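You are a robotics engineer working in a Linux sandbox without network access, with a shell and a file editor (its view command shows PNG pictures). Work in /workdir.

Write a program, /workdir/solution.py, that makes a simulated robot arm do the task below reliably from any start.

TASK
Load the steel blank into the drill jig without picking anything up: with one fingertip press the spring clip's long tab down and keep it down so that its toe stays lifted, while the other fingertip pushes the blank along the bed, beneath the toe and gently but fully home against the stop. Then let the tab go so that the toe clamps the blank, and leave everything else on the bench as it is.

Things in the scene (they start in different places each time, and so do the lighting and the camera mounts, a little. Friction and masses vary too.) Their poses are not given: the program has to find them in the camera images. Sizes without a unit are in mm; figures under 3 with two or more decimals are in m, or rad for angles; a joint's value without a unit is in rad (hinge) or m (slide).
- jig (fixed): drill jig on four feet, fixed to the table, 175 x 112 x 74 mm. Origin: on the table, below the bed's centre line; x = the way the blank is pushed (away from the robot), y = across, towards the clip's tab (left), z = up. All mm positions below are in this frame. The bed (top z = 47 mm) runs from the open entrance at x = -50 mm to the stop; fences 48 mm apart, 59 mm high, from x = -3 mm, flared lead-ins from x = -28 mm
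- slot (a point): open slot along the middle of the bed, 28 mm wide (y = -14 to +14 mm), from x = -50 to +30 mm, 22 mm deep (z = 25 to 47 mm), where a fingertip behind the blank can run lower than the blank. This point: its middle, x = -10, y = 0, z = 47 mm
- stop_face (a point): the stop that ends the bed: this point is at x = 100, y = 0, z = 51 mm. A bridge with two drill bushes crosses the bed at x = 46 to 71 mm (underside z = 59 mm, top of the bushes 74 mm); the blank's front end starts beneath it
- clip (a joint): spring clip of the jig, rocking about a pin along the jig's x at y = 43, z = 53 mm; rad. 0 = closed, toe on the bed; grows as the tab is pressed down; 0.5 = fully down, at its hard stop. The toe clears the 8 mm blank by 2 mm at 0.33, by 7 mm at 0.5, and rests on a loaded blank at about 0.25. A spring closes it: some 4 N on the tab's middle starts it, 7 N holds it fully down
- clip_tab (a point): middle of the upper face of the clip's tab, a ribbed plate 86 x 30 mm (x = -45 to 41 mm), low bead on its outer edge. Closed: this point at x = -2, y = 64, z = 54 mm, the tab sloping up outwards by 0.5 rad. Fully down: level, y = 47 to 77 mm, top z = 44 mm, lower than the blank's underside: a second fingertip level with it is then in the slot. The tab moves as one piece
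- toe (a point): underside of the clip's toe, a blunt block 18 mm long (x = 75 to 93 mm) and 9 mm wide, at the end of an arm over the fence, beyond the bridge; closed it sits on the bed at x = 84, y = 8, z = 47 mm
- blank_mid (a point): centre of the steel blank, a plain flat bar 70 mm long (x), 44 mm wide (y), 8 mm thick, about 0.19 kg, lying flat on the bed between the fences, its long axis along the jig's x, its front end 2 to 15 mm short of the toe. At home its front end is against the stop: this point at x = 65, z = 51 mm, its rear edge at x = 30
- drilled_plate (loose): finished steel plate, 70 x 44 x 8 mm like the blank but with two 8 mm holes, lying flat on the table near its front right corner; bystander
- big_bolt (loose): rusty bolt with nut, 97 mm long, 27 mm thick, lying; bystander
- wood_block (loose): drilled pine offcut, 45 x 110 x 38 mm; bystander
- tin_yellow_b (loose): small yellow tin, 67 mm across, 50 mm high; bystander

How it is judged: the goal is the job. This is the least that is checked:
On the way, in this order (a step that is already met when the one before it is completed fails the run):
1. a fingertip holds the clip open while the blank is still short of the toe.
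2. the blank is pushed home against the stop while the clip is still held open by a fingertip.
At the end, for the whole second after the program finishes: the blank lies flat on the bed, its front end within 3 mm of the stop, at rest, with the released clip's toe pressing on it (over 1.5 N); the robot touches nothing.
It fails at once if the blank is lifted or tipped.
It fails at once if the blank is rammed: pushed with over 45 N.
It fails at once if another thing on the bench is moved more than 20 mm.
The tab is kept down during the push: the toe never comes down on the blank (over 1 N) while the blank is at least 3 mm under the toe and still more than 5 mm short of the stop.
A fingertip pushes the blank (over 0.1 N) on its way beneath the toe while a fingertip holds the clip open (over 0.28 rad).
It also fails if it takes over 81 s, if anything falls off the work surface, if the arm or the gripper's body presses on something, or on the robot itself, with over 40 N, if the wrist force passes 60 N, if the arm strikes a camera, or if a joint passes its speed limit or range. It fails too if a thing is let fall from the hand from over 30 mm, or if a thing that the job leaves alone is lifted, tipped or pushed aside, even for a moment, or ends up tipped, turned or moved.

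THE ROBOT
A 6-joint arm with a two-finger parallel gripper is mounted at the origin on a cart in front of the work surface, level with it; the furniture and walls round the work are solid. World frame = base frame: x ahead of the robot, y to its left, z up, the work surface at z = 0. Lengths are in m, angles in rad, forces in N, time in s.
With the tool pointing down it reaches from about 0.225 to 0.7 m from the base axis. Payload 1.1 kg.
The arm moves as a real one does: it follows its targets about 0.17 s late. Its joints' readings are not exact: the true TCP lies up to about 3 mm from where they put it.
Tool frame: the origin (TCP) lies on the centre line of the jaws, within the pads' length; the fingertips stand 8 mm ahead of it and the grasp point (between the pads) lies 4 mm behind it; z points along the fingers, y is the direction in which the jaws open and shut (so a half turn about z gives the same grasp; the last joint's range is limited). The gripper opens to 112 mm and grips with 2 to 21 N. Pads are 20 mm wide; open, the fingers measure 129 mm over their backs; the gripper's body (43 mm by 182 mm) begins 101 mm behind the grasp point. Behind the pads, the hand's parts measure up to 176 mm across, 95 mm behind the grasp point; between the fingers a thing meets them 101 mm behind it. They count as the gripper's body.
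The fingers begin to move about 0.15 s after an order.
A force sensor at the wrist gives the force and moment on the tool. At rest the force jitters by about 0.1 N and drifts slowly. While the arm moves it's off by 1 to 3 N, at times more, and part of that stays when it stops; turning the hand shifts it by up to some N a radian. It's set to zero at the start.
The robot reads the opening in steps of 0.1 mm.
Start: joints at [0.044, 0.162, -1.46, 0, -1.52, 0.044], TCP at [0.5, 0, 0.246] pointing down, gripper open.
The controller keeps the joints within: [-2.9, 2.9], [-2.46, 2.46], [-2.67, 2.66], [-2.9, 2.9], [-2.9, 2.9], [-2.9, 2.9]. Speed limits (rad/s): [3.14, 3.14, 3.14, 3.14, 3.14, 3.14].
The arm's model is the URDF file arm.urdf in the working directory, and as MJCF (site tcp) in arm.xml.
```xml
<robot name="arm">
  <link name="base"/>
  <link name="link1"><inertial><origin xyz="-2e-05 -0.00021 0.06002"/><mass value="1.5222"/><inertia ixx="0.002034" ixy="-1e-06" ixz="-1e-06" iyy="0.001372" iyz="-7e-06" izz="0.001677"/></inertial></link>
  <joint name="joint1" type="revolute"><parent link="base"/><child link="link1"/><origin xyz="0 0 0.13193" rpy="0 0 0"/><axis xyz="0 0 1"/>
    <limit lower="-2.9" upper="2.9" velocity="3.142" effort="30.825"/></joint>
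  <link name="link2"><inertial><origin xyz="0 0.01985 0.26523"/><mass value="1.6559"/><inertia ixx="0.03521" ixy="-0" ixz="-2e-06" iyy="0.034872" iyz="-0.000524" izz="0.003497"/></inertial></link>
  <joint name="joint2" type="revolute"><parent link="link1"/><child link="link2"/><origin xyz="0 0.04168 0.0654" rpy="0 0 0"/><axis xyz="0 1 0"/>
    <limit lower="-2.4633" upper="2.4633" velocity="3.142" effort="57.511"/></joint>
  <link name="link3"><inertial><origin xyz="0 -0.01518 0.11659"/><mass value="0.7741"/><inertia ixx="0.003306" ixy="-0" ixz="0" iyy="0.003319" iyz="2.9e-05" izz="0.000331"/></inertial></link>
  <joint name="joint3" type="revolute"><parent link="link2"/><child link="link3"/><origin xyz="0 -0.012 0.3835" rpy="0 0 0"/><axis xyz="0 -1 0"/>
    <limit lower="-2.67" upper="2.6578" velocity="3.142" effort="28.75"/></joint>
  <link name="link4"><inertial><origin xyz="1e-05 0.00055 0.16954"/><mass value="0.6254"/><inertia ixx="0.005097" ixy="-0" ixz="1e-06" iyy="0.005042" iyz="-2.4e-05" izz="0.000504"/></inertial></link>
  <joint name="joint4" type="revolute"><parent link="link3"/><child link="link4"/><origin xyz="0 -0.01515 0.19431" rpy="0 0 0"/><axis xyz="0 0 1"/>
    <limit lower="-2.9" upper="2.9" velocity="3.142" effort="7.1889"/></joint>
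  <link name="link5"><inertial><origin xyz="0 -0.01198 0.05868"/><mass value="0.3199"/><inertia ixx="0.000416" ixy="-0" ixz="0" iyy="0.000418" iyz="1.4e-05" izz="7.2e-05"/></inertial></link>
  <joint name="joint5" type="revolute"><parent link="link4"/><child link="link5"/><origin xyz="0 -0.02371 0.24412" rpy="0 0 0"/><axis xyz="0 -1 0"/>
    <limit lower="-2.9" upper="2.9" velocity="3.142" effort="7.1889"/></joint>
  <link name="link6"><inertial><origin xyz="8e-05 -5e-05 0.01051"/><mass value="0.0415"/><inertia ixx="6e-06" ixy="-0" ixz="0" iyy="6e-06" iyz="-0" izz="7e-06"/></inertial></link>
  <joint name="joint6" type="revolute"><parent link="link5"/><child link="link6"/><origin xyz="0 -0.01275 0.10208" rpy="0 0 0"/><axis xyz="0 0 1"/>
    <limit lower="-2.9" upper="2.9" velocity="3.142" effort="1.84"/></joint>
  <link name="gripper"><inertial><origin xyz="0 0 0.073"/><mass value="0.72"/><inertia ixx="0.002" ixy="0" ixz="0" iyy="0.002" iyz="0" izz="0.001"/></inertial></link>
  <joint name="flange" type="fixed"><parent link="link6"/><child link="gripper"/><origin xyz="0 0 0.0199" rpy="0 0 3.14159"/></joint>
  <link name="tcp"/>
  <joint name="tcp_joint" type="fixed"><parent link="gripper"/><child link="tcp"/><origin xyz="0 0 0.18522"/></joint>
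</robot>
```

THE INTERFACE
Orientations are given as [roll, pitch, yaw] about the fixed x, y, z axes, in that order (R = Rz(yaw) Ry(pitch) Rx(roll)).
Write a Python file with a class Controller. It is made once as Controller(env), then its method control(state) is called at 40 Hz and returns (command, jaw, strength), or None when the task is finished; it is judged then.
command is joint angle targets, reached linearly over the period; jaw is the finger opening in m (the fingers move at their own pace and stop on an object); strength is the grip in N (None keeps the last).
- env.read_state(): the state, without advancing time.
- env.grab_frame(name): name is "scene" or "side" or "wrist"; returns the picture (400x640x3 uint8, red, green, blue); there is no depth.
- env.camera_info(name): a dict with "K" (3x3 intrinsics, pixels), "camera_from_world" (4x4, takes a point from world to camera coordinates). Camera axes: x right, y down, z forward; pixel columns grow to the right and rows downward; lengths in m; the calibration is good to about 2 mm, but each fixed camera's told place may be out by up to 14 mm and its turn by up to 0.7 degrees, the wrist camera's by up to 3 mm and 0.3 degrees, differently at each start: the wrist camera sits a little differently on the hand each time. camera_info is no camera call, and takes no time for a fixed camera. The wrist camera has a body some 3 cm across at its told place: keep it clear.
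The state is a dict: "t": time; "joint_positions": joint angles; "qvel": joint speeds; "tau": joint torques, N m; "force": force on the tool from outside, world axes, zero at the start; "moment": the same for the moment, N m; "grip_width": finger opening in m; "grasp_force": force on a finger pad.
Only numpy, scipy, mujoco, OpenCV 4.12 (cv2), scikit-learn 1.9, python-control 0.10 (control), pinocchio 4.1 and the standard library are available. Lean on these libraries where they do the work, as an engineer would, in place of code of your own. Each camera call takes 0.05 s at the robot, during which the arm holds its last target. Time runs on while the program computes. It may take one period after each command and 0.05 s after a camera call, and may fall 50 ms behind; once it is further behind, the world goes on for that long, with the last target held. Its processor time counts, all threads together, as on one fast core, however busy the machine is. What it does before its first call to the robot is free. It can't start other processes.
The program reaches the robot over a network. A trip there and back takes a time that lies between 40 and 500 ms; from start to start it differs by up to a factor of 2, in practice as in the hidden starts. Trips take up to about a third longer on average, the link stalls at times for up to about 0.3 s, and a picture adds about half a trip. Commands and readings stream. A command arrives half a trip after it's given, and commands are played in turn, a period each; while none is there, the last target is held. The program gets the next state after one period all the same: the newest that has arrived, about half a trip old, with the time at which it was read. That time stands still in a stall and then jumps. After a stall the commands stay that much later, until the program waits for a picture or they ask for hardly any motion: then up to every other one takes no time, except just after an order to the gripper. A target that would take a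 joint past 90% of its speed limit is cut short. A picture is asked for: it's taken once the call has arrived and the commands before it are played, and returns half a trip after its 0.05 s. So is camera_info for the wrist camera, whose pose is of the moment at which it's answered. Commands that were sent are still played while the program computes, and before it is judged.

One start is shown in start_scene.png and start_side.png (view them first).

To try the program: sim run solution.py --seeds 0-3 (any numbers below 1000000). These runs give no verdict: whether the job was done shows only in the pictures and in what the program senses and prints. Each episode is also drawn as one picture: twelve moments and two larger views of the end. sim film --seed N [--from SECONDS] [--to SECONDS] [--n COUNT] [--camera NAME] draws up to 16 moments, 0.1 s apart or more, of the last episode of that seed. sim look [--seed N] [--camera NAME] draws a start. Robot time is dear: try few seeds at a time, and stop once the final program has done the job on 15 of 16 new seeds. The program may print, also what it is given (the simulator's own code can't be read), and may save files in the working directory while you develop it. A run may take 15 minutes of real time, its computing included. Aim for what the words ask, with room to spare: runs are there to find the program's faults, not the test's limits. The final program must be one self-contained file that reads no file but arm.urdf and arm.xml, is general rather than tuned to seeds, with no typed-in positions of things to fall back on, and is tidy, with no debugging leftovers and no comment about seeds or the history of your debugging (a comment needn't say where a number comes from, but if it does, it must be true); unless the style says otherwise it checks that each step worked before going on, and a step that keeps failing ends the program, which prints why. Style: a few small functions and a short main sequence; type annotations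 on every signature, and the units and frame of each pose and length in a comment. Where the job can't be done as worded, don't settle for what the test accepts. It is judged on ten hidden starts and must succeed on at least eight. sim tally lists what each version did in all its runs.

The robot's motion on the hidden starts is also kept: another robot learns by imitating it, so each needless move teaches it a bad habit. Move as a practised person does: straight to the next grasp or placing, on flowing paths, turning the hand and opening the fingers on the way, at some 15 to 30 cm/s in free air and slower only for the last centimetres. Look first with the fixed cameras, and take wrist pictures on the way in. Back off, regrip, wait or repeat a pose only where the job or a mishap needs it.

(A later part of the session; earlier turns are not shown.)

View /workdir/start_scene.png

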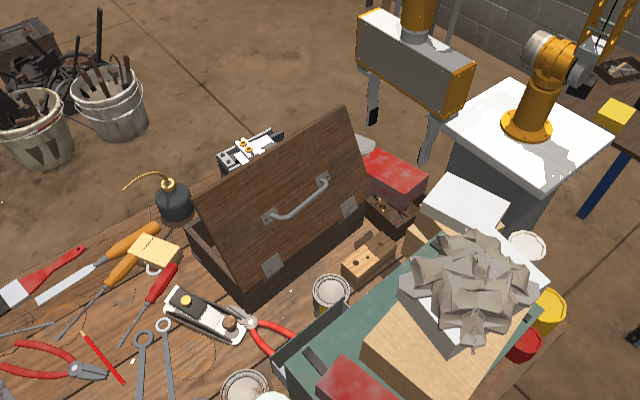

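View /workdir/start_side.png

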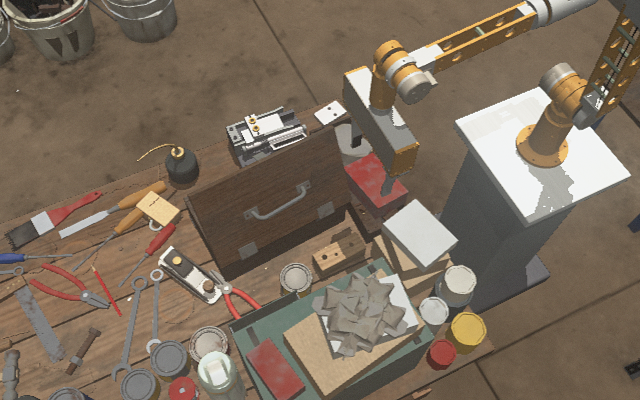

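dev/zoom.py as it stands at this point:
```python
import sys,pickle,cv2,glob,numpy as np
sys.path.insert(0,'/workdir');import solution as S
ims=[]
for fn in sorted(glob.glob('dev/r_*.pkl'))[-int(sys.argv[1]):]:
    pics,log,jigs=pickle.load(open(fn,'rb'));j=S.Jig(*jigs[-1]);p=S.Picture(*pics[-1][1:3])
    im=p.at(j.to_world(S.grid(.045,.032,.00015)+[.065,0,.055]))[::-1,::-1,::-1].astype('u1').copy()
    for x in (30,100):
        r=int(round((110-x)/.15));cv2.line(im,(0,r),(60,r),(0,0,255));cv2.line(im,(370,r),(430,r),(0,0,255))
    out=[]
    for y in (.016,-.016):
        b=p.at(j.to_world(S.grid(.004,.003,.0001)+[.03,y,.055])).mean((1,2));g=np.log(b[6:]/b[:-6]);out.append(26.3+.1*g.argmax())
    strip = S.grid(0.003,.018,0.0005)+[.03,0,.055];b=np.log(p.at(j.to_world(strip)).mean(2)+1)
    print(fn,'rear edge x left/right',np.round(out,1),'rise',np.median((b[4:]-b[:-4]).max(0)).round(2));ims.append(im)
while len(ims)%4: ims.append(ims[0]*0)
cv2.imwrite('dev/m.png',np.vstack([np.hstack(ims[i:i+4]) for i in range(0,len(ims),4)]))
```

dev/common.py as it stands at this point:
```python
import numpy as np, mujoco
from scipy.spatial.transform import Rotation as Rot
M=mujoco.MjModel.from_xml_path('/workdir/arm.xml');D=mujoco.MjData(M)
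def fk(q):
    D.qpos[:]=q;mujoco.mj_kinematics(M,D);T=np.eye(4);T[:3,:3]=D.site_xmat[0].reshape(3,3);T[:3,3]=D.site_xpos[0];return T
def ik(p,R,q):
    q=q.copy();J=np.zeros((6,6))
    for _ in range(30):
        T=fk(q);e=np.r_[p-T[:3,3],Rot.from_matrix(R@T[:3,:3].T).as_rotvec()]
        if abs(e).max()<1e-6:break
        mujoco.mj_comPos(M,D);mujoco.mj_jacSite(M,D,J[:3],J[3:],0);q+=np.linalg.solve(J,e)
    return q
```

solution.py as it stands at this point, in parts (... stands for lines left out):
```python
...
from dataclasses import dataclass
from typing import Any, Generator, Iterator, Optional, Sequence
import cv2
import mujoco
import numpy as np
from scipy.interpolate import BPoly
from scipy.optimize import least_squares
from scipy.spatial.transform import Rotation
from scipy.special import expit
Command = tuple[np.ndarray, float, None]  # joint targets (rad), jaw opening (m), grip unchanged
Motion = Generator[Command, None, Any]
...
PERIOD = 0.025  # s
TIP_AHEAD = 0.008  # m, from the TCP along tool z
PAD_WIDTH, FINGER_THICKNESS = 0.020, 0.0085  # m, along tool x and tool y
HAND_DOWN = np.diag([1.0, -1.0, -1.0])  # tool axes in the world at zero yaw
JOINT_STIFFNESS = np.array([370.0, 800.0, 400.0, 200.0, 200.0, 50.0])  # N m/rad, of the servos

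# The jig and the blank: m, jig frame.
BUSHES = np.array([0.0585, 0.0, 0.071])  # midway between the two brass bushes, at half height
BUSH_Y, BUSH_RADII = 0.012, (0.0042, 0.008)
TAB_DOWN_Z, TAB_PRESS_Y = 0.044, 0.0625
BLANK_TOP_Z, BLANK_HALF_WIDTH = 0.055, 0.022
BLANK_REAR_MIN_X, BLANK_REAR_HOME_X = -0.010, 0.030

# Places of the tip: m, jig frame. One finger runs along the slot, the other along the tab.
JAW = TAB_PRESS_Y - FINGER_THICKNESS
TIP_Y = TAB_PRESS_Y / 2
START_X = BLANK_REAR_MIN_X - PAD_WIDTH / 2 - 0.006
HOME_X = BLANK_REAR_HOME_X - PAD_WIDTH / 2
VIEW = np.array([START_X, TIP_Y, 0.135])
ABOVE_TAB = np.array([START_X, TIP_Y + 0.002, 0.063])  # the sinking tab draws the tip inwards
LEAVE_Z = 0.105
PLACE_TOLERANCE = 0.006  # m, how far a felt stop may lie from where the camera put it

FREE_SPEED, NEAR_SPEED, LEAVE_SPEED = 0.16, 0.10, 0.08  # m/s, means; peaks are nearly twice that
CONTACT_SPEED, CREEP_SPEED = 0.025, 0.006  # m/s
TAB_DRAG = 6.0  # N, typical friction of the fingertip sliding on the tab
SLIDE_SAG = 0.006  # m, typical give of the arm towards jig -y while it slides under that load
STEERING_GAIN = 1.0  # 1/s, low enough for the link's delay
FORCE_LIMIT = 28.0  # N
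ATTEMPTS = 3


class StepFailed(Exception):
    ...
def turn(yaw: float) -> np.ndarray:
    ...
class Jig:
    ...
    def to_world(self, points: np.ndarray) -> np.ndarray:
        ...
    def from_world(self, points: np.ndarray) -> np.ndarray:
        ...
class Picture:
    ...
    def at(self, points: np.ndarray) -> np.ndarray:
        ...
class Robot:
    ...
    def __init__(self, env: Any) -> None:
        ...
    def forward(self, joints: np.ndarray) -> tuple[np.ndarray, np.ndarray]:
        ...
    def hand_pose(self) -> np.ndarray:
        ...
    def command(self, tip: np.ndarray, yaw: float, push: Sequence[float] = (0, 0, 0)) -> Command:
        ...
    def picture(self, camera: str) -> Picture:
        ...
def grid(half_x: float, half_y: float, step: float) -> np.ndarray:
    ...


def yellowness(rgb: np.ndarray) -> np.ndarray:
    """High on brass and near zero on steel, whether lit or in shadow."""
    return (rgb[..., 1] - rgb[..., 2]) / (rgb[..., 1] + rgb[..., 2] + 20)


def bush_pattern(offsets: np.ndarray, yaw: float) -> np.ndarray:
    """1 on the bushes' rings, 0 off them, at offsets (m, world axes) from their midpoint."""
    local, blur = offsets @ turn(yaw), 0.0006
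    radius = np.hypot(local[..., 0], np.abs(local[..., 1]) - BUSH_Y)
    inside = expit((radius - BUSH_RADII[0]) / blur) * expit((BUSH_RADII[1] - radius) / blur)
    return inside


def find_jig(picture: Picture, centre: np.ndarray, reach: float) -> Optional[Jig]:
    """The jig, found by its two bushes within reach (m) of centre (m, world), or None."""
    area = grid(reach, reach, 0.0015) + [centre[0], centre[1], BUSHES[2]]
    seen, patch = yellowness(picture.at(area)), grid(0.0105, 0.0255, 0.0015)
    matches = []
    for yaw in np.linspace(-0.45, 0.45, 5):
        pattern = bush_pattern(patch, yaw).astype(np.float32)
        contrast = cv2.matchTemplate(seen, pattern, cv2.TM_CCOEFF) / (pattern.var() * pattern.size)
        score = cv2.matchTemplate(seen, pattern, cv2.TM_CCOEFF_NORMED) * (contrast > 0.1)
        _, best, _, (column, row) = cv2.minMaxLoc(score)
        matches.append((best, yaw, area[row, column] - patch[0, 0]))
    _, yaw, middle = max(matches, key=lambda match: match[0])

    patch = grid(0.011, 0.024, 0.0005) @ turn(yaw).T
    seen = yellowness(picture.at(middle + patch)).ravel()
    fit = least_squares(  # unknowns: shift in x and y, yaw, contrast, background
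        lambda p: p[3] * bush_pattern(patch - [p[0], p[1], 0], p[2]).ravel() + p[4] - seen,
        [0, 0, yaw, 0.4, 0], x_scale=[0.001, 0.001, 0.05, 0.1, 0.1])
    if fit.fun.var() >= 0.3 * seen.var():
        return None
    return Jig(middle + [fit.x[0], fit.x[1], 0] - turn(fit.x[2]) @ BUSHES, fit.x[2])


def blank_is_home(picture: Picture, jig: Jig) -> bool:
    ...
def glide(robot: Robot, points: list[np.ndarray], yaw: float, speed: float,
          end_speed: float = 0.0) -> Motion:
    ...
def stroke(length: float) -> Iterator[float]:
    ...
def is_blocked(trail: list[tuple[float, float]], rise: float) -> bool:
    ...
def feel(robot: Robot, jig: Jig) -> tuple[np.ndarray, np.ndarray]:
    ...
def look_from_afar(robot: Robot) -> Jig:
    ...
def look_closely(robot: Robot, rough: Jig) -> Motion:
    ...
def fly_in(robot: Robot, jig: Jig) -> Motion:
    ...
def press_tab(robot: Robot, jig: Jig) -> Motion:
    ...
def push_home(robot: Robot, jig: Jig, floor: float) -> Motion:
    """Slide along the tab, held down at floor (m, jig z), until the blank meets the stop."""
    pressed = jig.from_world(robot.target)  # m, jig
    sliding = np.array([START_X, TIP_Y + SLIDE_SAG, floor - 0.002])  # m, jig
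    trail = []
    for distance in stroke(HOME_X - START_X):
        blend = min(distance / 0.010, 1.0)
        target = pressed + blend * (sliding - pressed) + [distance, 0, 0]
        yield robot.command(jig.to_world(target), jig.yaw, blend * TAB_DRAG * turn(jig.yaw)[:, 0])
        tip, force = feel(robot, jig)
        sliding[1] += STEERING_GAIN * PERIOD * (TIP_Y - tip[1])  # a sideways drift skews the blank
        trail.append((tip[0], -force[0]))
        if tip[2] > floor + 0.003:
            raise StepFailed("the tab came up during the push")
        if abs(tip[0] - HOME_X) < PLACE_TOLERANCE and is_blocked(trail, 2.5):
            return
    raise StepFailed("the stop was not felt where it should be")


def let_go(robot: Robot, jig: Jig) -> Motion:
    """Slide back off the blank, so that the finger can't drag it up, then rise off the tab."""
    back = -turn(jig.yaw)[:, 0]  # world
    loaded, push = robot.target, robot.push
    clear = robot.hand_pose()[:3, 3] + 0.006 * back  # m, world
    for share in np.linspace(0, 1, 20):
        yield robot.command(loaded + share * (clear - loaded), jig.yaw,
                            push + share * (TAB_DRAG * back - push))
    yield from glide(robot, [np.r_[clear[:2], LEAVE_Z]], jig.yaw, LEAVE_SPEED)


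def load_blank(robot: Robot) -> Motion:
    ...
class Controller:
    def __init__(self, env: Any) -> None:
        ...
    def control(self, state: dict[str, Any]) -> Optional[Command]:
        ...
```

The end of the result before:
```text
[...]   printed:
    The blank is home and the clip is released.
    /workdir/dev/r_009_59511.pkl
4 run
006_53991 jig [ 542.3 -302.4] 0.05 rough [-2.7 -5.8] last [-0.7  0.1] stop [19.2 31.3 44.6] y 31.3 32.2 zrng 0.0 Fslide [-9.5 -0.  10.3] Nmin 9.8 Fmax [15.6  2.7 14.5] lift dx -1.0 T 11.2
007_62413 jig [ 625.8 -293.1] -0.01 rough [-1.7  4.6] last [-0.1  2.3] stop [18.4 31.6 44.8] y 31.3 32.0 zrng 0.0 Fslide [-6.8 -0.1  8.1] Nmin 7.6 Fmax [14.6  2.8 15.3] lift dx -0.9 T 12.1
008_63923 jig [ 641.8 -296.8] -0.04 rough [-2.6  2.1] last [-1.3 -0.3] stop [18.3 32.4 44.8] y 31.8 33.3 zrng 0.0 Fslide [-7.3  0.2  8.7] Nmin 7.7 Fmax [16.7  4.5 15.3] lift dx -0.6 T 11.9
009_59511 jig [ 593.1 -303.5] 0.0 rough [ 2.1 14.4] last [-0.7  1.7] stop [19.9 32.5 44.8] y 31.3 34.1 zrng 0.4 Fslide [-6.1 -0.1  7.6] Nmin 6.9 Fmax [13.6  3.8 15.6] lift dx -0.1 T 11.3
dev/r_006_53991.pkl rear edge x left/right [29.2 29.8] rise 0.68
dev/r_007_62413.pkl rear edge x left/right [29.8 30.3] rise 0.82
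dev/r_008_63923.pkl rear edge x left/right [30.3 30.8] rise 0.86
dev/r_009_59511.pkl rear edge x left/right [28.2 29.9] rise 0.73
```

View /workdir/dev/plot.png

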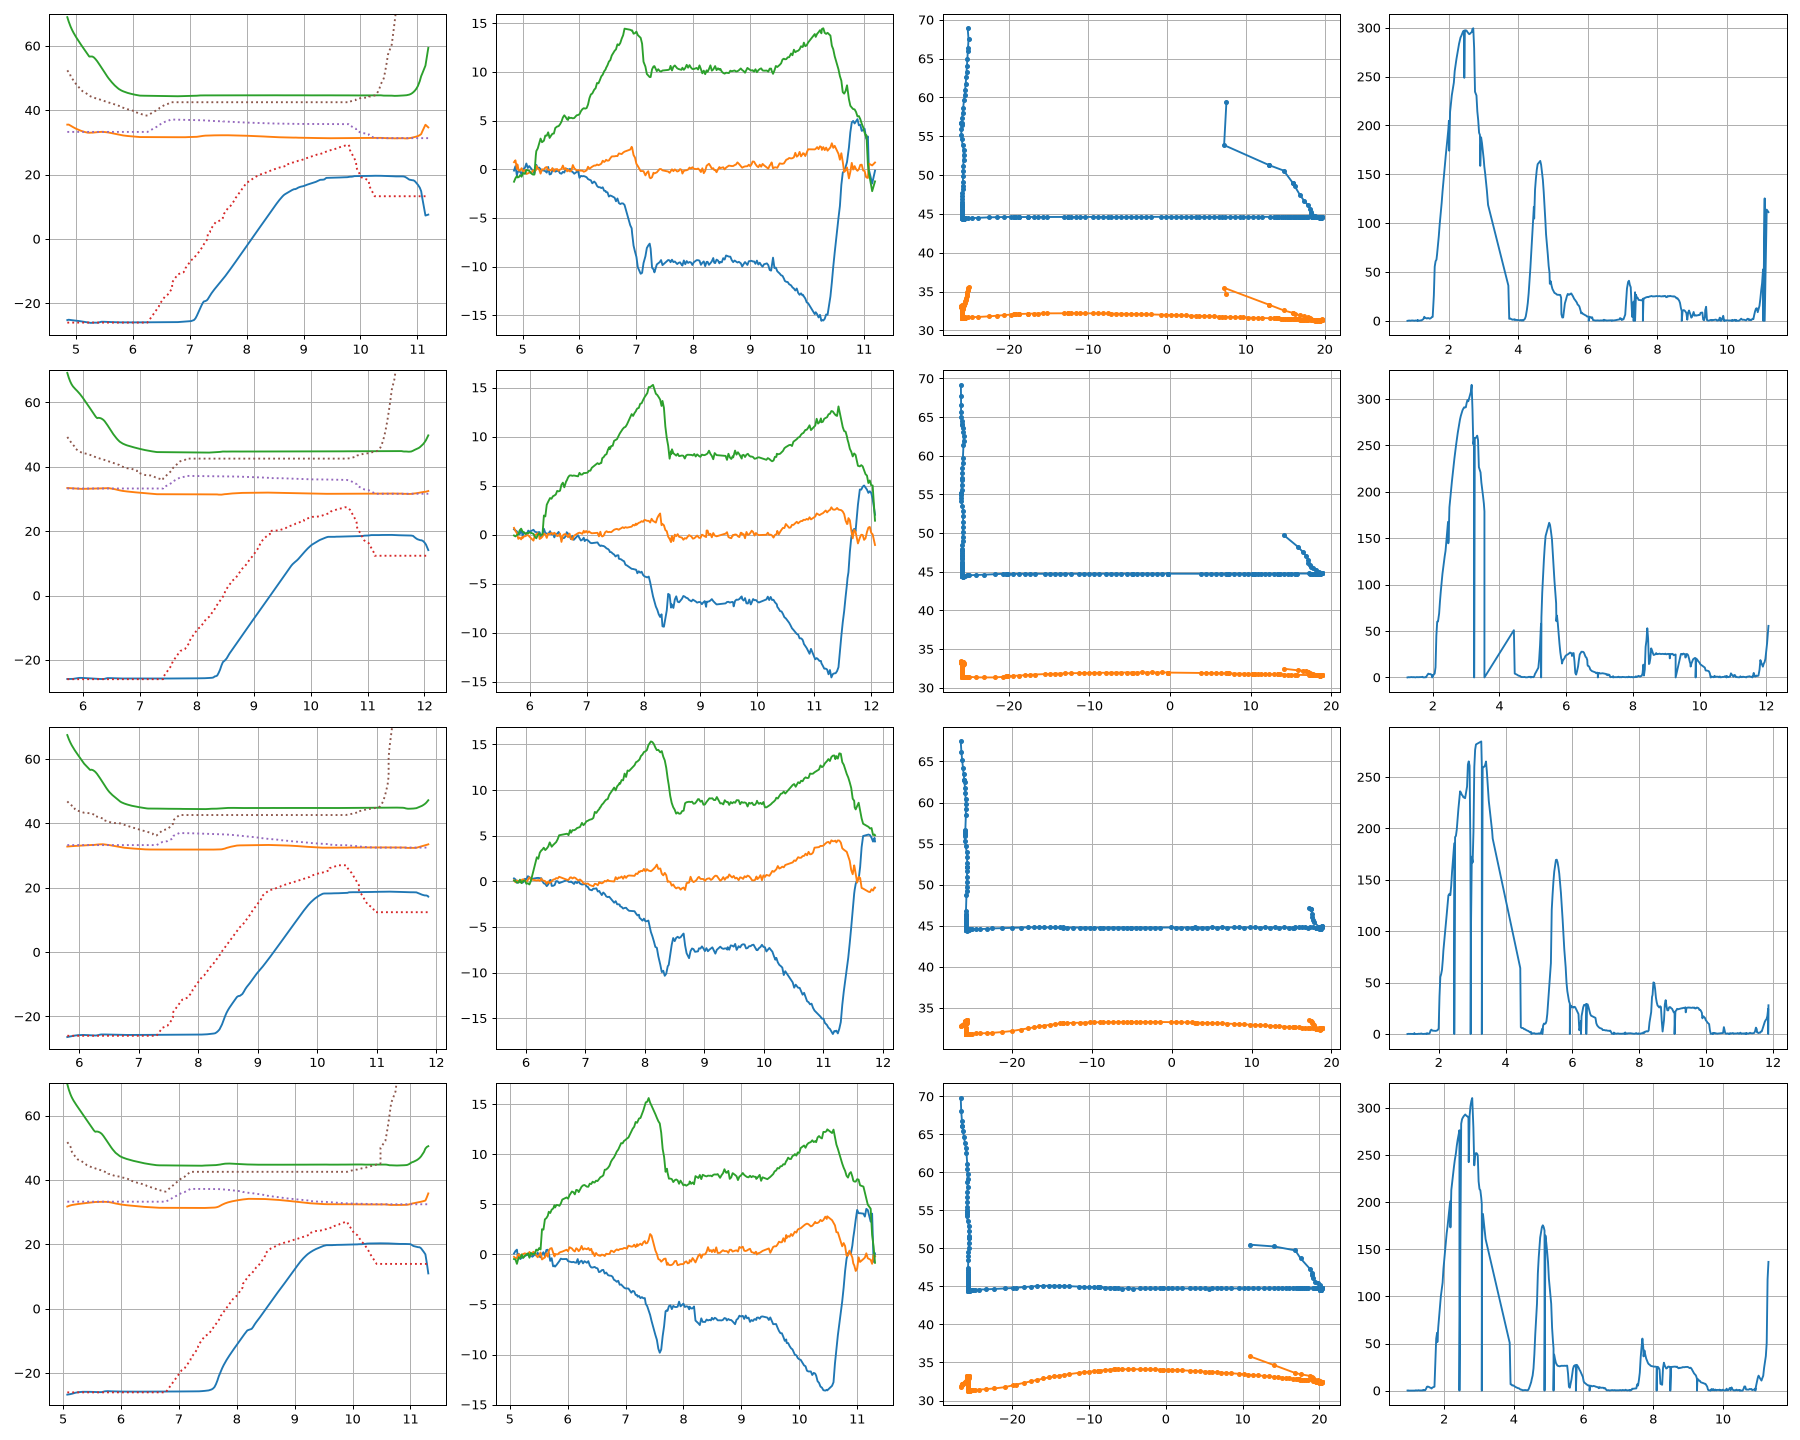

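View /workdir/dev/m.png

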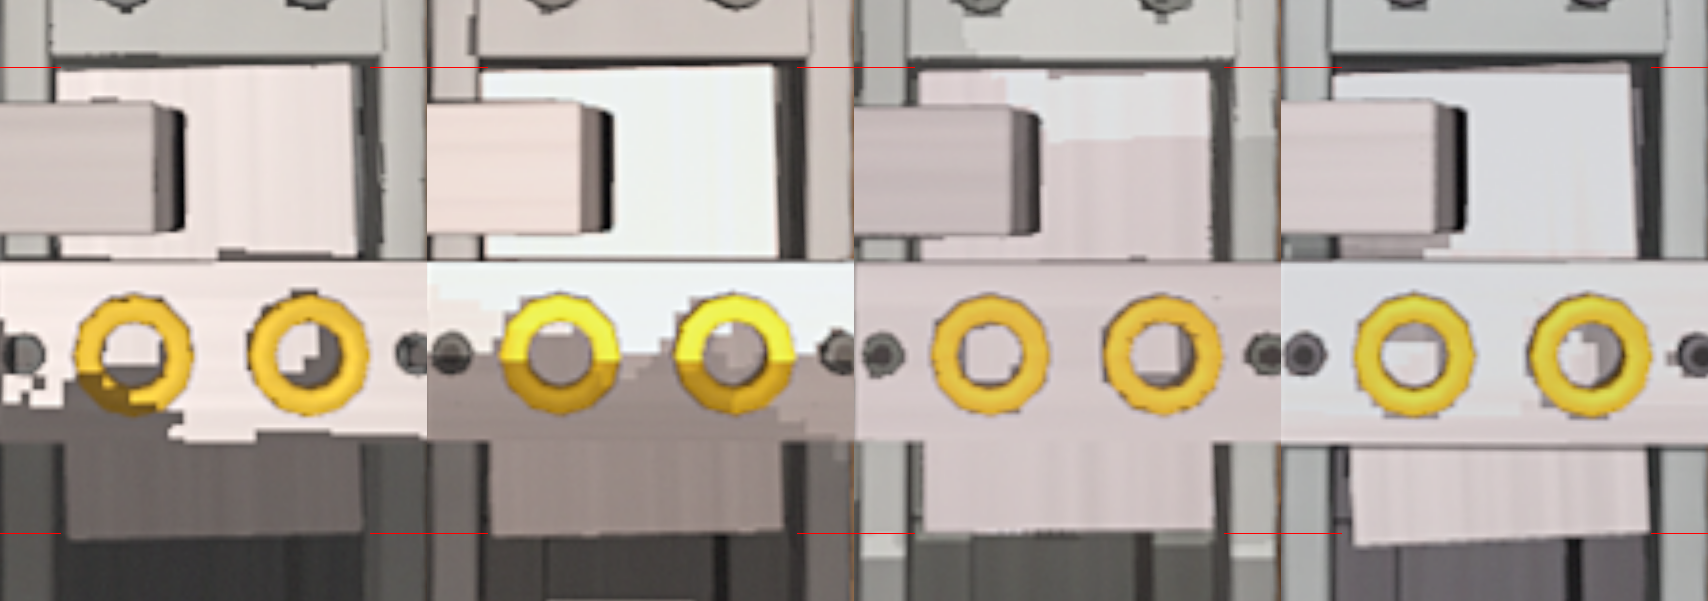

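```bash
cd /workdir; python - <<'E'
s=open('solution.py').read()
def R(a,b):
    global s
    assert s.count(a)==1,a
    s=s.replace(a,b)
R("TAB_DOWN_Z, TAB_PRESS_Y = 0.044, 0.0625","TAB_DOWN_Z = 0.044")
R("""JAW = TAB_PRESS_Y - FINGER_THICKNESS
TIP_Y = TAB_PRESS_Y / 2
""","""SLOT_FINGER_Y, TAB_FINGER_Y = 0.002, 0.0625  # the fingers' middles
JAW = TAB_FINGER_Y - SLOT_FINGER_Y - FINGER_THICKNESS
TIP_Y = (TAB_FINGER_Y + SLOT_FINGER_Y) / 2
""")
R("SLIDE_SAG = 0.006","SLIDE_SAG = 0.005")
open('solution.py','w').write(s)
E
cat solution.py dev/tail.py > dev/logged.py; sim run dev/logged.py --seeds 7-10 | grep -v drawn; python dev/plot.py 4; python dev/zoom.py 4
```

View /workdir/dev/m.png

```text
seed 7: ran (14.04 s, 0.07 s of it while the program computed)
  peaks (forces smoothed over 0.04 s; joint_speed as a share of its limit): {'wrist_N': 23.95, 'joint_speed': 0.17}
  printed:
    The blank is home and the clip is released.
    /workdir/dev/r_010_60467.pkl
seed 8: ran (14.42 s, 0.07 s of it while the program computed)
  peaks (forces smoothed over 0.04 s; joint_speed as a share of its limit): {'wrist_N': 19.8, 'joint_speed': 0.18}
  printed:
    The blank is home and the clip is released.
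    /workdir/dev/r_012_55835.pkl
seed 9: ran (14.91 s, 0.07 s of it while the program computed)
  peaks (forces smoothed over 0.04 s; joint_speed as a share of its limit): {'wrist_N': 21.68, 'joint_speed': 0.19}
  printed:
    The blank is home and the clip is released.
    /workdir/dev/r_013_63573.pkl
seed 10: ran (14.87 s, 0.07 s of it while the program computed)
  peaks (forces smoothed over 0.04 s; joint_speed as a share of its limit): {'wrist_N': 21.77, 'joint_speed': 0.18}
  printed:
    The blank is home and the clip is released.
    /workdir/dev/r_011_63982.pkl
4 run
010_60467 jig [ 604.5 -287.6] -0.02 rough [0.1 3.5] last [-2.1  0.1] stop [19.6 31.9 44.7] y 31.8 32.9 zrng 0.0 Fslide [-8.5  0.2  9.6] Nmin 9.0 Fmax [18.6  3.1 15.5] lift dx -2.0 T 11.7
011_63982 jig [ 640.7 -301.6] -0.03 rough [-1.4 18.2] last [-1.2 -0.1] stop [21.2 33.1 44.7] y 32.7 33.9 zrng 0.0 Fslide [-7.4 -0.   8.4] Nmin 7.3 Fmax [16.8  4.2 15.6] lift dx -1.3 T 12.4
012_55835 jig [ 569.6 -285. ] 0.08 rough [-13.1 -22.7] last [-0.9  1.1] stop [20.1 30.5 44.7] y 29.5 33.7 zrng 0.1 Fslide [-8.4  0.6 10.5] Nmin 9.9 Fmax [14.8  4.1 14.7] lift dx -2.3 T 12.1
013_63573 jig [ 631.8 -305.7] 0.08 rough [ 6.  26.1] last [-0.2  3. ] stop [19.7 33.2 45.5] y 32.1 34.7 zrng 0.2 Fslide [-7.7 -0.3  8. ] Nmin 6.3 Fmax [16.8  4.2 16.3] lift dx 0.1 T 12.6
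dev/r_010_60467.pkl rear edge x left/right [29.6 30.1] rise 0.76
dev/r_011_63982.pkl rear edge x left/right [30.4 30.4] rise 0.61
dev/r_012_55835.pkl rear edge x left/right [29.8 29.8] rise 0.87
dev/r_013_63573.pkl rear edge x left/right [28.1 29.8] rise 0.81
```

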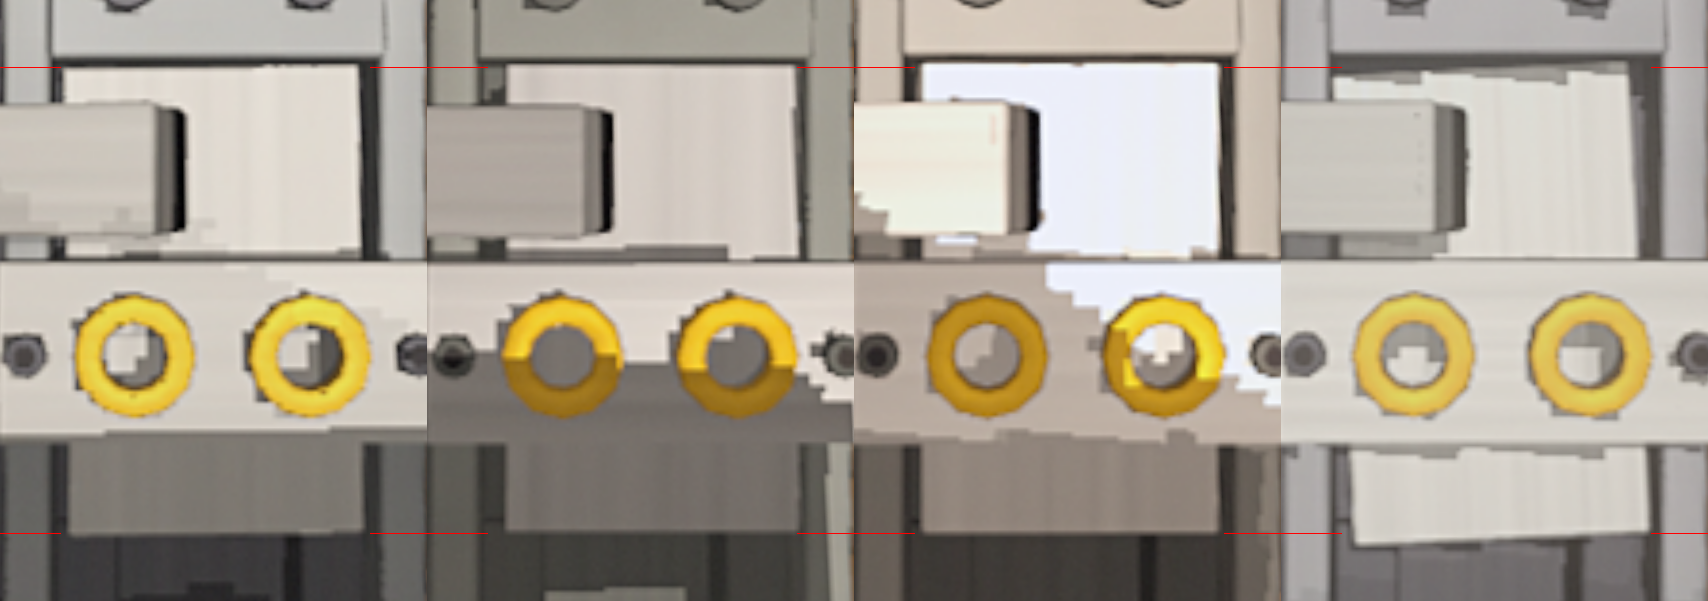

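```bash
cd /workdir; cat > dev/d.py <<'E'
import sys,pickle,cv2,glob,numpy as np
sys.path.insert(0,'/workdir');import solution as S
from common import *
np.set_printoptions(precision=2,suppress=True,linewidth=170)
ims=[]
for fn in sorted(glob.glob('dev/r_*.pkl'))[-8:]:
    pics,log,jigs=pickle.load(open(fn,'rb'));a,b=S.Jig(*jigs[1]),S.Jig(*jigs[2])
    res=[]
    for k,ix in ((1,[i for i,l in enumerate(log) if l[2]=='press_tab'][0]-1),(2,-2)):
        st=pics[k][3];res.append(((fk(st['joint_positions'])@[0,0,.008,1])[:3]-log[ix][1])*1e3);res.append(round(abs(st['qvel']).max(),3))
    print(fn[6:9],'bush shift',(a.from_world(b.to_world(S.BUSHES))-S.BUSHES)[:2]*1e3,'yaws deg',np.degrees([j[1] for j in jigs]),res)
    p=S.Picture(*pics[1][1:3]);im=p.at(a.to_world(S.grid(.08,.06,.00025)+[.035,.025,.059]))[::-1,::-1,::-1].astype('u1').copy()
    for y in (24,-24,43):
        c=int((85-y)*4);im[::3,c]=(0,0,255)
    ims.append(im)
cv2.imwrite('dev/m.png',np.vstack([np.hstack(ims[i:i+4]) for i in range(0,len(ims),4)]))
E
python dev/d.py
```

View /workdir/dev/m.png

```text
006 bush shift [-0.74 -0.07] yaws deg [1.8  2.73 2.6 ] [array([0.24, 0.03, 0.49]), np.float64(0.005), array([-0.87, -1.27, -0.59]), np.float64(0.013)]
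007 bush shift [-0.14  2.34] yaws deg [-0.17 -0.75 -0.68] [array([0.15, 0.26, 0.24]), np.float64(0.006), array([-0.69, -1.19, -0.69]), np.float64(0.006)]
008 bush shift [-1.32 -0.27] yaws deg [-2.31 -2.39 -2.38] [array([0.37, 0.82, 0.32]), np.float64(0.01), array([-0.25, -0.07, -0.63]), np.float64(0.003)]
009 bush shift [-0.68  1.98] yaws deg [0.02 0.27 0.54] [array([0.48, 0.88, 0.4 ]), np.float64(0.011), array([-0.23, -0.07, -0.71]), np.float64(0.007)]
010 bush shift [-2.08  0.09] yaws deg [-0.57 -0.98 -1.03] [array([0.51, 1.07, 0.44]), np.float64(0.013), array([-0.44, -0.62, -0.43]), np.float64(0.005)]
011 bush shift [-1.15 -0.07] yaws deg [-1.75 -1.89 -1.85] [array([0.28, 0.64, 0.26]), np.float64(0.012), array([-0.21, -0.09, -0.49]), np.float64(0.004)]
012 bush shift [-0.94  1.09] yaws deg [4.63 4.67 4.66] [array([0.61, 0.85, 0.41]), np.float64(0.003), array([ 0.13,  0.81, -0.69]), np.float64(0.006)]
013 bush shift [-0.16  3.1 ] yaws deg [4.89 4.44 4.58] [array([0.16, 0.3 , 0.23]), np.float64(0.008), array([-0.2 , -0.04, -0.56]), np.float64(0.003)]
```

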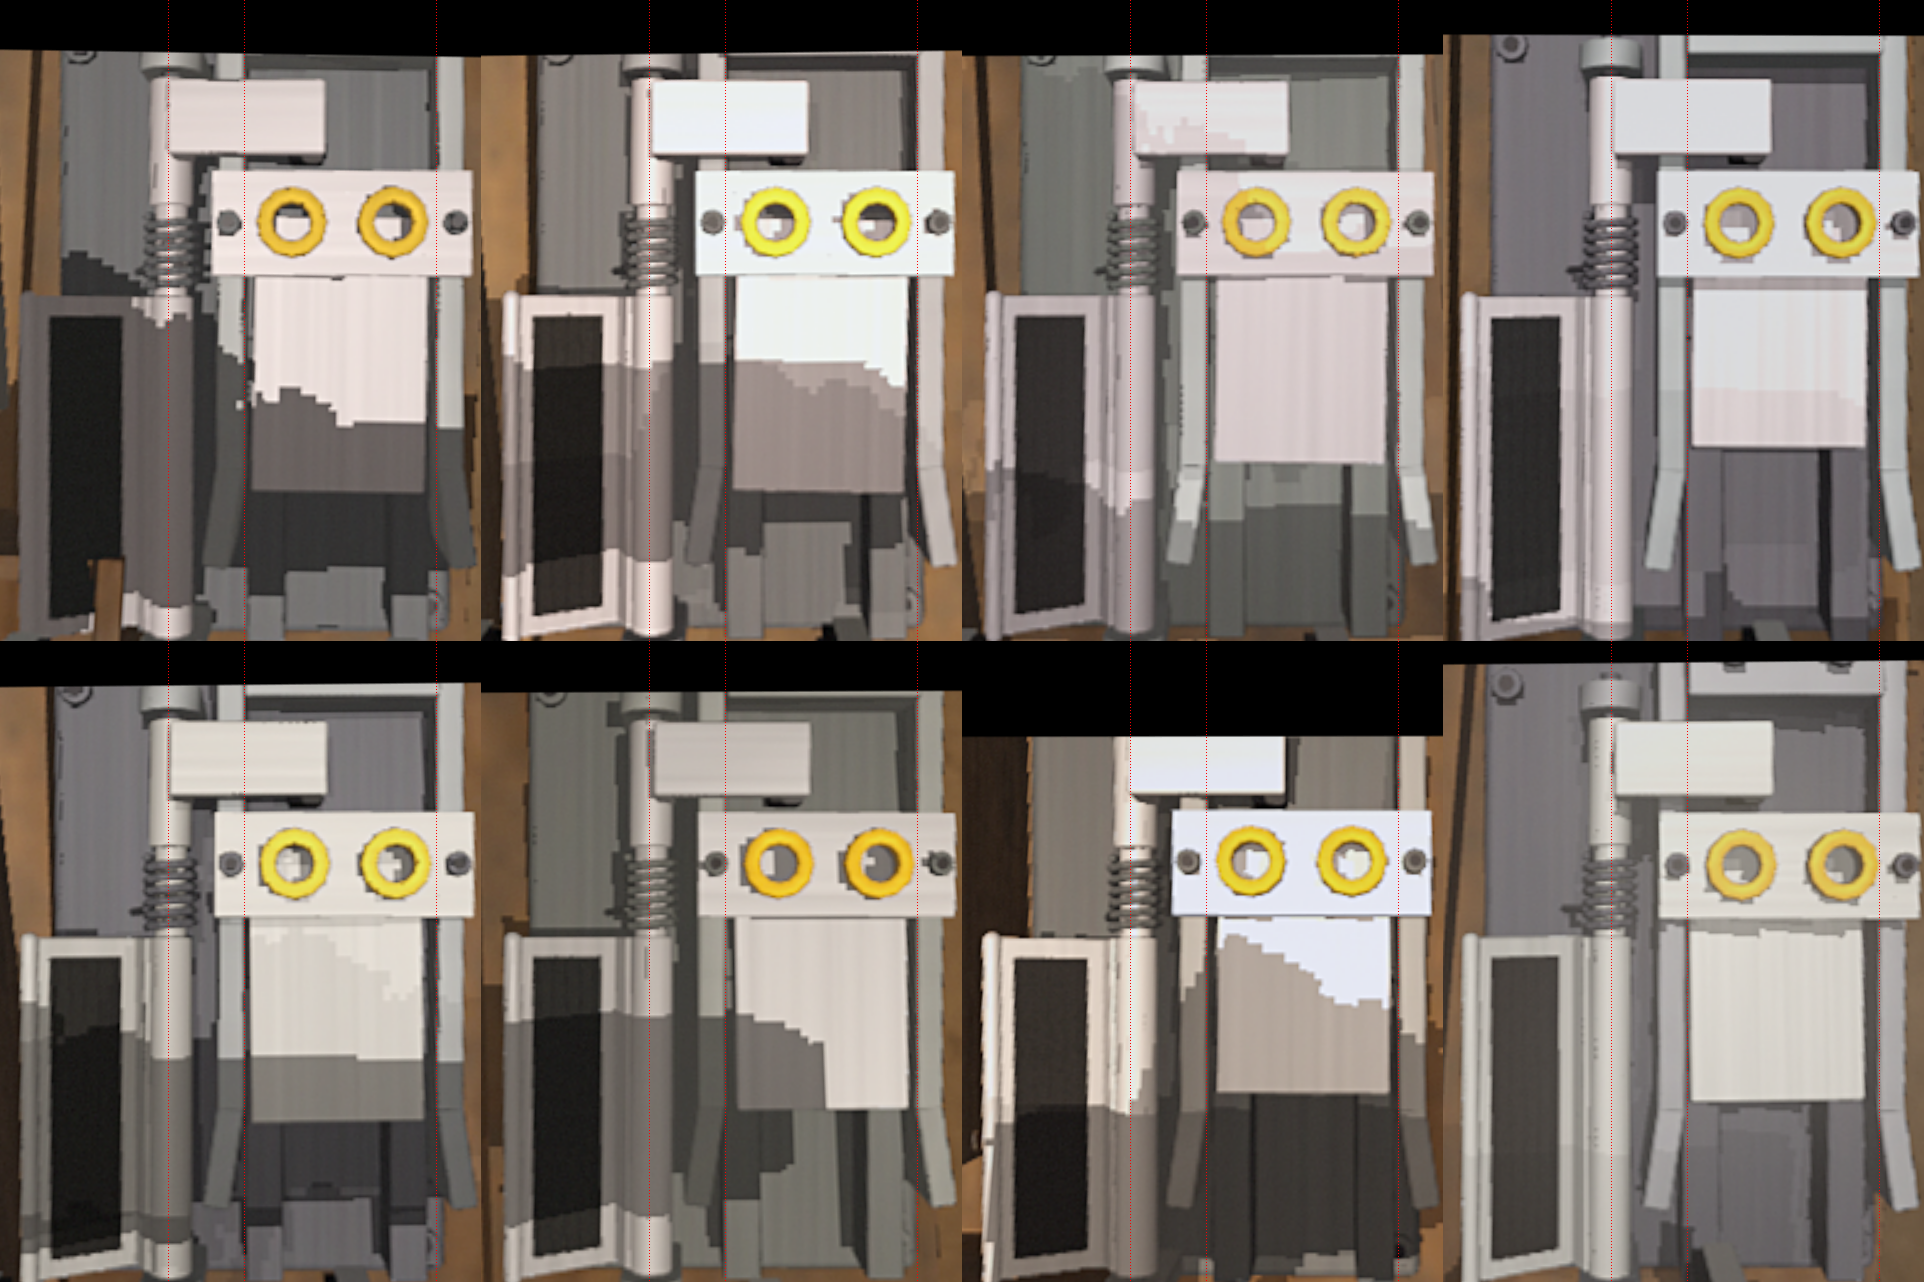

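```bash
cd /workdir; python - <<'E'
s=open('solution.py').read()
a="SLOT_FINGER_Y, TAB_FINGER_Y = 0.002, 0.0625  # the fingers' middles"
assert a in s
s=s.replace(a,"SLOT_FINGER_Y, TAB_FINGER_Y = 0.003, 0.063  # fingers' middles; under load they run a little right")
s=s.replace("def bush_pattern(offsets: np.ndarray, yaw: float) -> np.ndarray:\n    \"\"\"1 on the bushes' rings, 0 off them, at offsets (m, world axes) from their midpoint.","def bush_pattern(offsets: np.ndarray, yaw: float) -> np.ndarray:\n    \"\"\"1 on the rings of a jig at yaw (rad), else 0, at offsets (m, world) from their midpoint.")
s=s.replace("    pressed = jig.from_world(robot.target)  # m, jig\n","    pressed = jig.from_world(robot.target)  # m, jig\n")
s=s.replace("    loaded, push = robot.target, robot.push\n","    loaded, push = robot.target, robot.push  # m and N, world\n")
s=s.replace("# unknowns: shift in x and y, yaw, contrast, background","# unknowns: shift in world x and y (m), yaw, contrast, background")
open('solution.py','w').write(s)
E
awk 'length>100' solution.py; sed -n 1,60p solution.py; sed -n '/^def glide/,$p' solution.py; sim run solution.py --seeds 100-107 | grep -v drawn
```

```text
"""Load the blank into the drill jig: one fingertip holds the clip's tab down, the other pushes.

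Lengths are in m, angles in rad, forces in N, times in s. "World" is the robot's base frame, "jig"
the jig's own frame (x along the push, y towards the tab, z up from the table). The hand always
points down, and "tip" is the point midway between the ends of the two fingers.
"""
from dataclasses import dataclass
from typing import Any, Generator, Iterator, Optional, Sequence

import cv2
import mujoco
import numpy as np
from scipy.interpolate import BPoly
from scipy.optimize import least_squares
from scipy.spatial.transform import Rotation
from scipy.special import expit

Command = tuple[np.ndarray, float, None]  # joint targets (rad), jaw opening (m), grip unchanged
Motion = Generator[Command, None, Any]

# The robot.
PERIOD = 0.025  # s
TIP_AHEAD = 0.008  # m, from the TCP along tool z
PAD_WIDTH, FINGER_THICKNESS = 0.020, 0.0085  # m, along tool x and tool y
HAND_DOWN = np.diag([1.0, -1.0, -1.0])  # tool axes in the world at zero yaw
JOINT_STIFFNESS = np.array([370.0, 800.0, 400.0, 200.0, 200.0, 50.0])  # N m/rad, of the servos

# The jig and the blank: m, jig frame.
BUSHES = np.array([0.0585, 0.0, 0.071])  # midway between the two brass bushes, at half height
BUSH_Y, BUSH_RADII = 0.012, (0.0042, 0.008)
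TAB_DOWN_Z = 0.044
BLANK_TOP_Z, BLANK_HALF_WIDTH = 0.055, 0.022
BLANK_REAR_MIN_X, BLANK_REAR_HOME_X = -0.010, 0.030

# Places of the tip: m, jig frame. One finger runs along the slot, the other along the tab.
SLOT_FINGER_Y, TAB_FINGER_Y = 0.003, 0.063  # fingers' middles; under load they run a little right
JAW = TAB_FINGER_Y - SLOT_FINGER_Y - FINGER_THICKNESS
TIP_Y = (TAB_FINGER_Y + SLOT_FINGER_Y) / 2
START_X = BLANK_REAR_MIN_X - PAD_WIDTH / 2 - 0.006
HOME_X = BLANK_REAR_HOME_X - PAD_WIDTH / 2
VIEW = np.array([START_X, TIP_Y, 0.135])
ABOVE_TAB = np.array([START_X, TIP_Y + 0.002, 0.063])  # the sinking tab draws the tip inwards
LEAVE_Z = 0.105
PLACE_TOLERANCE = 0.006  # m, how far a felt stop may lie from where the camera put it

FREE_SPEED, NEAR_SPEED, LEAVE_SPEED = 0.16, 0.10, 0.08  # m/s, means; peaks are nearly twice that
CONTACT_SPEED, CREEP_SPEED = 0.025, 0.006  # m/s
TAB_DRAG = 6.0  # N, typical friction of the fingertip sliding on the tab
SLIDE_SAG = 0.005  # m, typical give of the arm towards jig -y while it slides under that load
STEERING_GAIN = 1.0  # 1/s, low enough for the link's delay
FORCE_LIMIT = 28.0  # N
ATTEMPTS = 3


class StepFailed(Exception):
    """A step did not do what it should; the message says what."""


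def turn(yaw: float) -> np.ndarray:
    """Rotation matrix for a turn of yaw (rad) about z."""
def glide(robot: Robot, points: list[np.ndarray], yaw: float, speed: float,
          end_speed: float = 0.0) -> Motion:
    """Move the tip along a Bezier curve (points: m, world; speeds: m/s), turning to yaw (rad).

    Any push left from a contact fades out on the way.
    """
    curve = BPoly(np.array([robot.target, *points])[:, None], [0, 1])
    knots = np.linspace(0, 1, 100)
    arc = np.r_[0, np.linalg.norm(np.diff(curve(knots), axis=0), axis=1).cumsum()]
    ticks, start_yaw = max(round(arc[-1] / speed / PERIOD), 10), robot.yaw
    covered = BPoly.from_derivatives([0, ticks], [[0, 0, 0], [arc[-1], end_speed * PERIOD, 0]])
    for distance in covered(np.arange(1, ticks + 1)):
        tip = curve(np.interp(distance, arc, knots))
        heading = start_yaw + (yaw - start_yaw) * distance / arc[-1]
        yield robot.command(tip, heading, 0.85 * robot.push)


def stroke(length: float) -> Iterator[float]:
    """Distance (m) at each period: brisk for about this length (m), then creeping on."""
    distance = 0.0
    while distance < length + 0.025:
        yield distance
        distance += PERIOD * np.interp(length - distance, [0, 0.004], [CREEP_SPEED, CONTACT_SPEED])


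def is_blocked(trail: list[tuple[float, float]], rise: float) -> bool:
    """Whether resistance grew by rise (N) while the tip stood; trail holds (way m, force N)."""
    way, resistance = np.array(trail).T
    standing = resistance[way > way[-1] - 0.0003]
    return len(standing) > 5 and standing[-3:].mean() - standing[:3].mean() > rise


def feel(robot: Robot, jig: Jig) -> tuple[np.ndarray, np.ndarray]:
    """Measured tip (m) and force on the hand (N), both in the jig frame; guards the force."""
    force = robot.state["force"] @ turn(jig.yaw)
    if np.linalg.norm(force) > FORCE_LIMIT:
        raise StepFailed(f"the hand met more than {FORCE_LIMIT:.0f} N")
    return jig.from_world(robot.hand_pose()[:3, 3]), force


def look_from_afar(robot: Robot) -> Jig:
    """Rough pose of the jig from a fixed camera, searching the bench round about the hand."""
    for camera in ("side", "scene") * ATTEMPTS:
        jig = find_jig(robot.picture(camera), robot.target, 0.42)
        if jig:
            return jig
    raise StepFailed("neither fixed camera shows the jig's bushes")


def look_closely(robot: Robot, rough: Jig) -> Motion:
    """Let the arm settle; returns the jig's pose from a wrist picture, and that picture."""
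    for _ in range(ATTEMPTS):
        for _ in range(6):
            yield robot.command(robot.target, robot.yaw)
        picture = robot.picture("wrist")
        jig = find_jig(picture, rough.to_world(BUSHES), 0.075)
        if jig:
            return jig, picture
    raise StepFailed("the wrist camera does not show the jig's bushes")


def fly_in(robot: Robot, jig: Jig) -> Motion:
    """Swing to above the jig, sideways first so as to pass in front of the toolbox's lid."""
    view = jig.to_world(VIEW)  # m, world
    abreast = np.array([robot.target[0], view[1], robot.target[2]])
    yield from glide(robot, [abreast, abreast, view], jig.yaw, FREE_SPEED)


def press_tab(robot: Robot, jig: Jig) -> Motion:
    """Press the tab to its hard stop; returns the tip's height there (m, jig frame)."""
    above = jig.to_world(ABOVE_TAB)  # m, world
    yield from glide(robot, [above + [0, 0, 0.04], above], jig.yaw, NEAR_SPEED, CONTACT_SPEED)
    trail = []
    for depth in stroke(ABOVE_TAB[2] - TAB_DOWN_Z):
        yield robot.command(above - [0, 0, depth], jig.yaw)
        tip, force = feel(robot, jig)
        trail.append((-tip[2], force[2]))
        if abs(tip[2] - TAB_DOWN_Z) < PLACE_TOLERANCE and is_blocked(trail, 1.5):
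            return tip[2]
    raise StepFailed("the tab's hard stop was not felt where it should be")


def push_home(robot: Robot, jig: Jig, floor: float) -> Motion:
    """Slide along the tab, held down at floor (m, jig z), until the blank meets the stop."""
    pressed = jig.from_world(robot.target)  # m, jig
    sliding = np.array([START_X, TIP_Y + SLIDE_SAG, floor - 0.002])  # m, jig
    trail = []
    for distance in stroke(HOME_X - START_X):
        blend = min(distance / 0.010, 1.0)
        target = pressed + blend * (sliding - pressed) + [distance, 0, 0]
        yield robot.command(jig.to_world(target), jig.yaw, blend * TAB_DRAG * turn(jig.yaw)[:, 0])
        tip, force = feel(robot, jig)
        sliding[1] += STEERING_GAIN * PERIOD * (TIP_Y - tip[1])  # a sideways drift skews the blank
        trail.append((tip[0], -force[0]))
        if tip[2] > floor + 0.003:
            raise StepFailed("the tab came up during the push")
        if abs(tip[0] - HOME_X) < PLACE_TOLERANCE and is_blocked(trail, 2.5):
            return
    raise StepFailed("the stop was not felt where it should be")


def let_go(robot: Robot, jig: Jig) -> Motion:
    """Slide back off the blank, so that the finger can't drag it up, then rise off the tab."""
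    back = -turn(jig.yaw)[:, 0]  # world
    loaded, push = robot.target, robot.push  # m and N, world
    clear = robot.hand_pose()[:3, 3] + 0.006 * back  # m, world
    for share in np.linspace(0, 1, 20):
        yield robot.command(loaded + share * (clear - loaded), jig.yaw,
                            push + share * (TAB_DRAG * back - push))
    yield from glide(robot, [np.r_[clear[:2], LEAVE_Z]], jig.yaw, LEAVE_SPEED)


def load_blank(robot: Robot) -> Motion:
    """The main sequence."""
    jig = look_from_afar(robot)
    yield from fly_in(robot, jig)
    jig, _ = yield from look_closely(robot, jig)
    for _ in range(ATTEMPTS):
        try:
            floor = yield from press_tab(robot, jig)
            yield from push_home(robot, jig, floor)
        except StepFailed as fault:
            print(f"Backing off: {fault}.")
        yield from let_go(robot, jig)
        jig, picture = yield from look_closely(robot, jig)
        if blank_is_home(picture, jig):
            print("The blank is home and the clip is released.")
            return
        print("The blank is not seen at home.")
    raise StepFailed(f"the blank is not home after {ATTEMPTS} attempts")


class Controller:
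    def __init__(self, env: Any) -> None:
        self.robot = Robot(env)
        self.steps = load_blank(self.robot)

    def control(self, state: dict[str, Any]) -> Optional[Command]:
        self.robot.state = state
        try:
            return next(self.steps, None)
        except StepFailed as fault:
            print(f"Giving up: {fault}.")
            return None
seed 100: ran (15.33 s, 0.07 s of it while the program computed)
  peaks (forces smoothed over 0.04 s; joint_speed as a share of its limit): {'wrist_N': 23.43, 'joint_speed': 0.18}
  printed:
    The blank is home and the clip is released.
seed 101: ran (14.57 s, 0.07 s of it while the program computed)
  peaks (forces smoothed over 0.04 s; joint_speed as a share of its limit): {'wrist_N': 20.59, 'joint_speed': 0.18}
  printed:
    The blank is home and the clip is released.
seed 102: ran (14.7 s, 0.07 s of it while the program computed)
  peaks (forces smoothed over 0.04 s; joint_speed as a share of its limit): {'wrist_N': 20.8, 'joint_speed': 0.18}
  printed:
    The blank is home and the clip is released.
seed 103: ran (15.21 s, 0.07 s of it while the program computed)
  peaks (forces smoothed over 0.04 s; joint_speed as a share of its limit): {'wrist_N': 20.95, 'joint_speed': 0.2}
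  printed:
    The blank is home and the clip is released.
seed 104: ran (14.79 s, 0.06 s of it while the program computed)
  peaks (forces smoothed over 0.04 s; joint_speed as a share of its limit): {'wrist_N': 20.2, 'joint_speed': 0.17}
  printed:
    The blank is home and the clip is released.
seed 105: ran (15.31 s, 0.07 s of it while the program computed)
  peaks (forces smoothed over 0.04 s; joint_speed as a share of its limit): {'wrist_N': 23.29, 'joint_speed': 0.18}
  printed:
    The blank is home and the clip is released.
seed 106: ran (15.11 s, 0.06 s of it while the program computed)
  peaks (forces smoothed over 0.04 s; joint_speed as a share of its limit): {'wrist_N': 19.81, 'joint_speed': 0.19}
  printed:
    The blank is home and the clip is released.
seed 107: ran (15.01 s, 0.07 s of it while the program computed)
  peaks (forces smoothed over 0.04 s; joint_speed as a share of its limit): {'wrist_N': 22.41, 'joint_speed': 0.19}
  printed:
    The blank is home and the clip is released.
8 run
```

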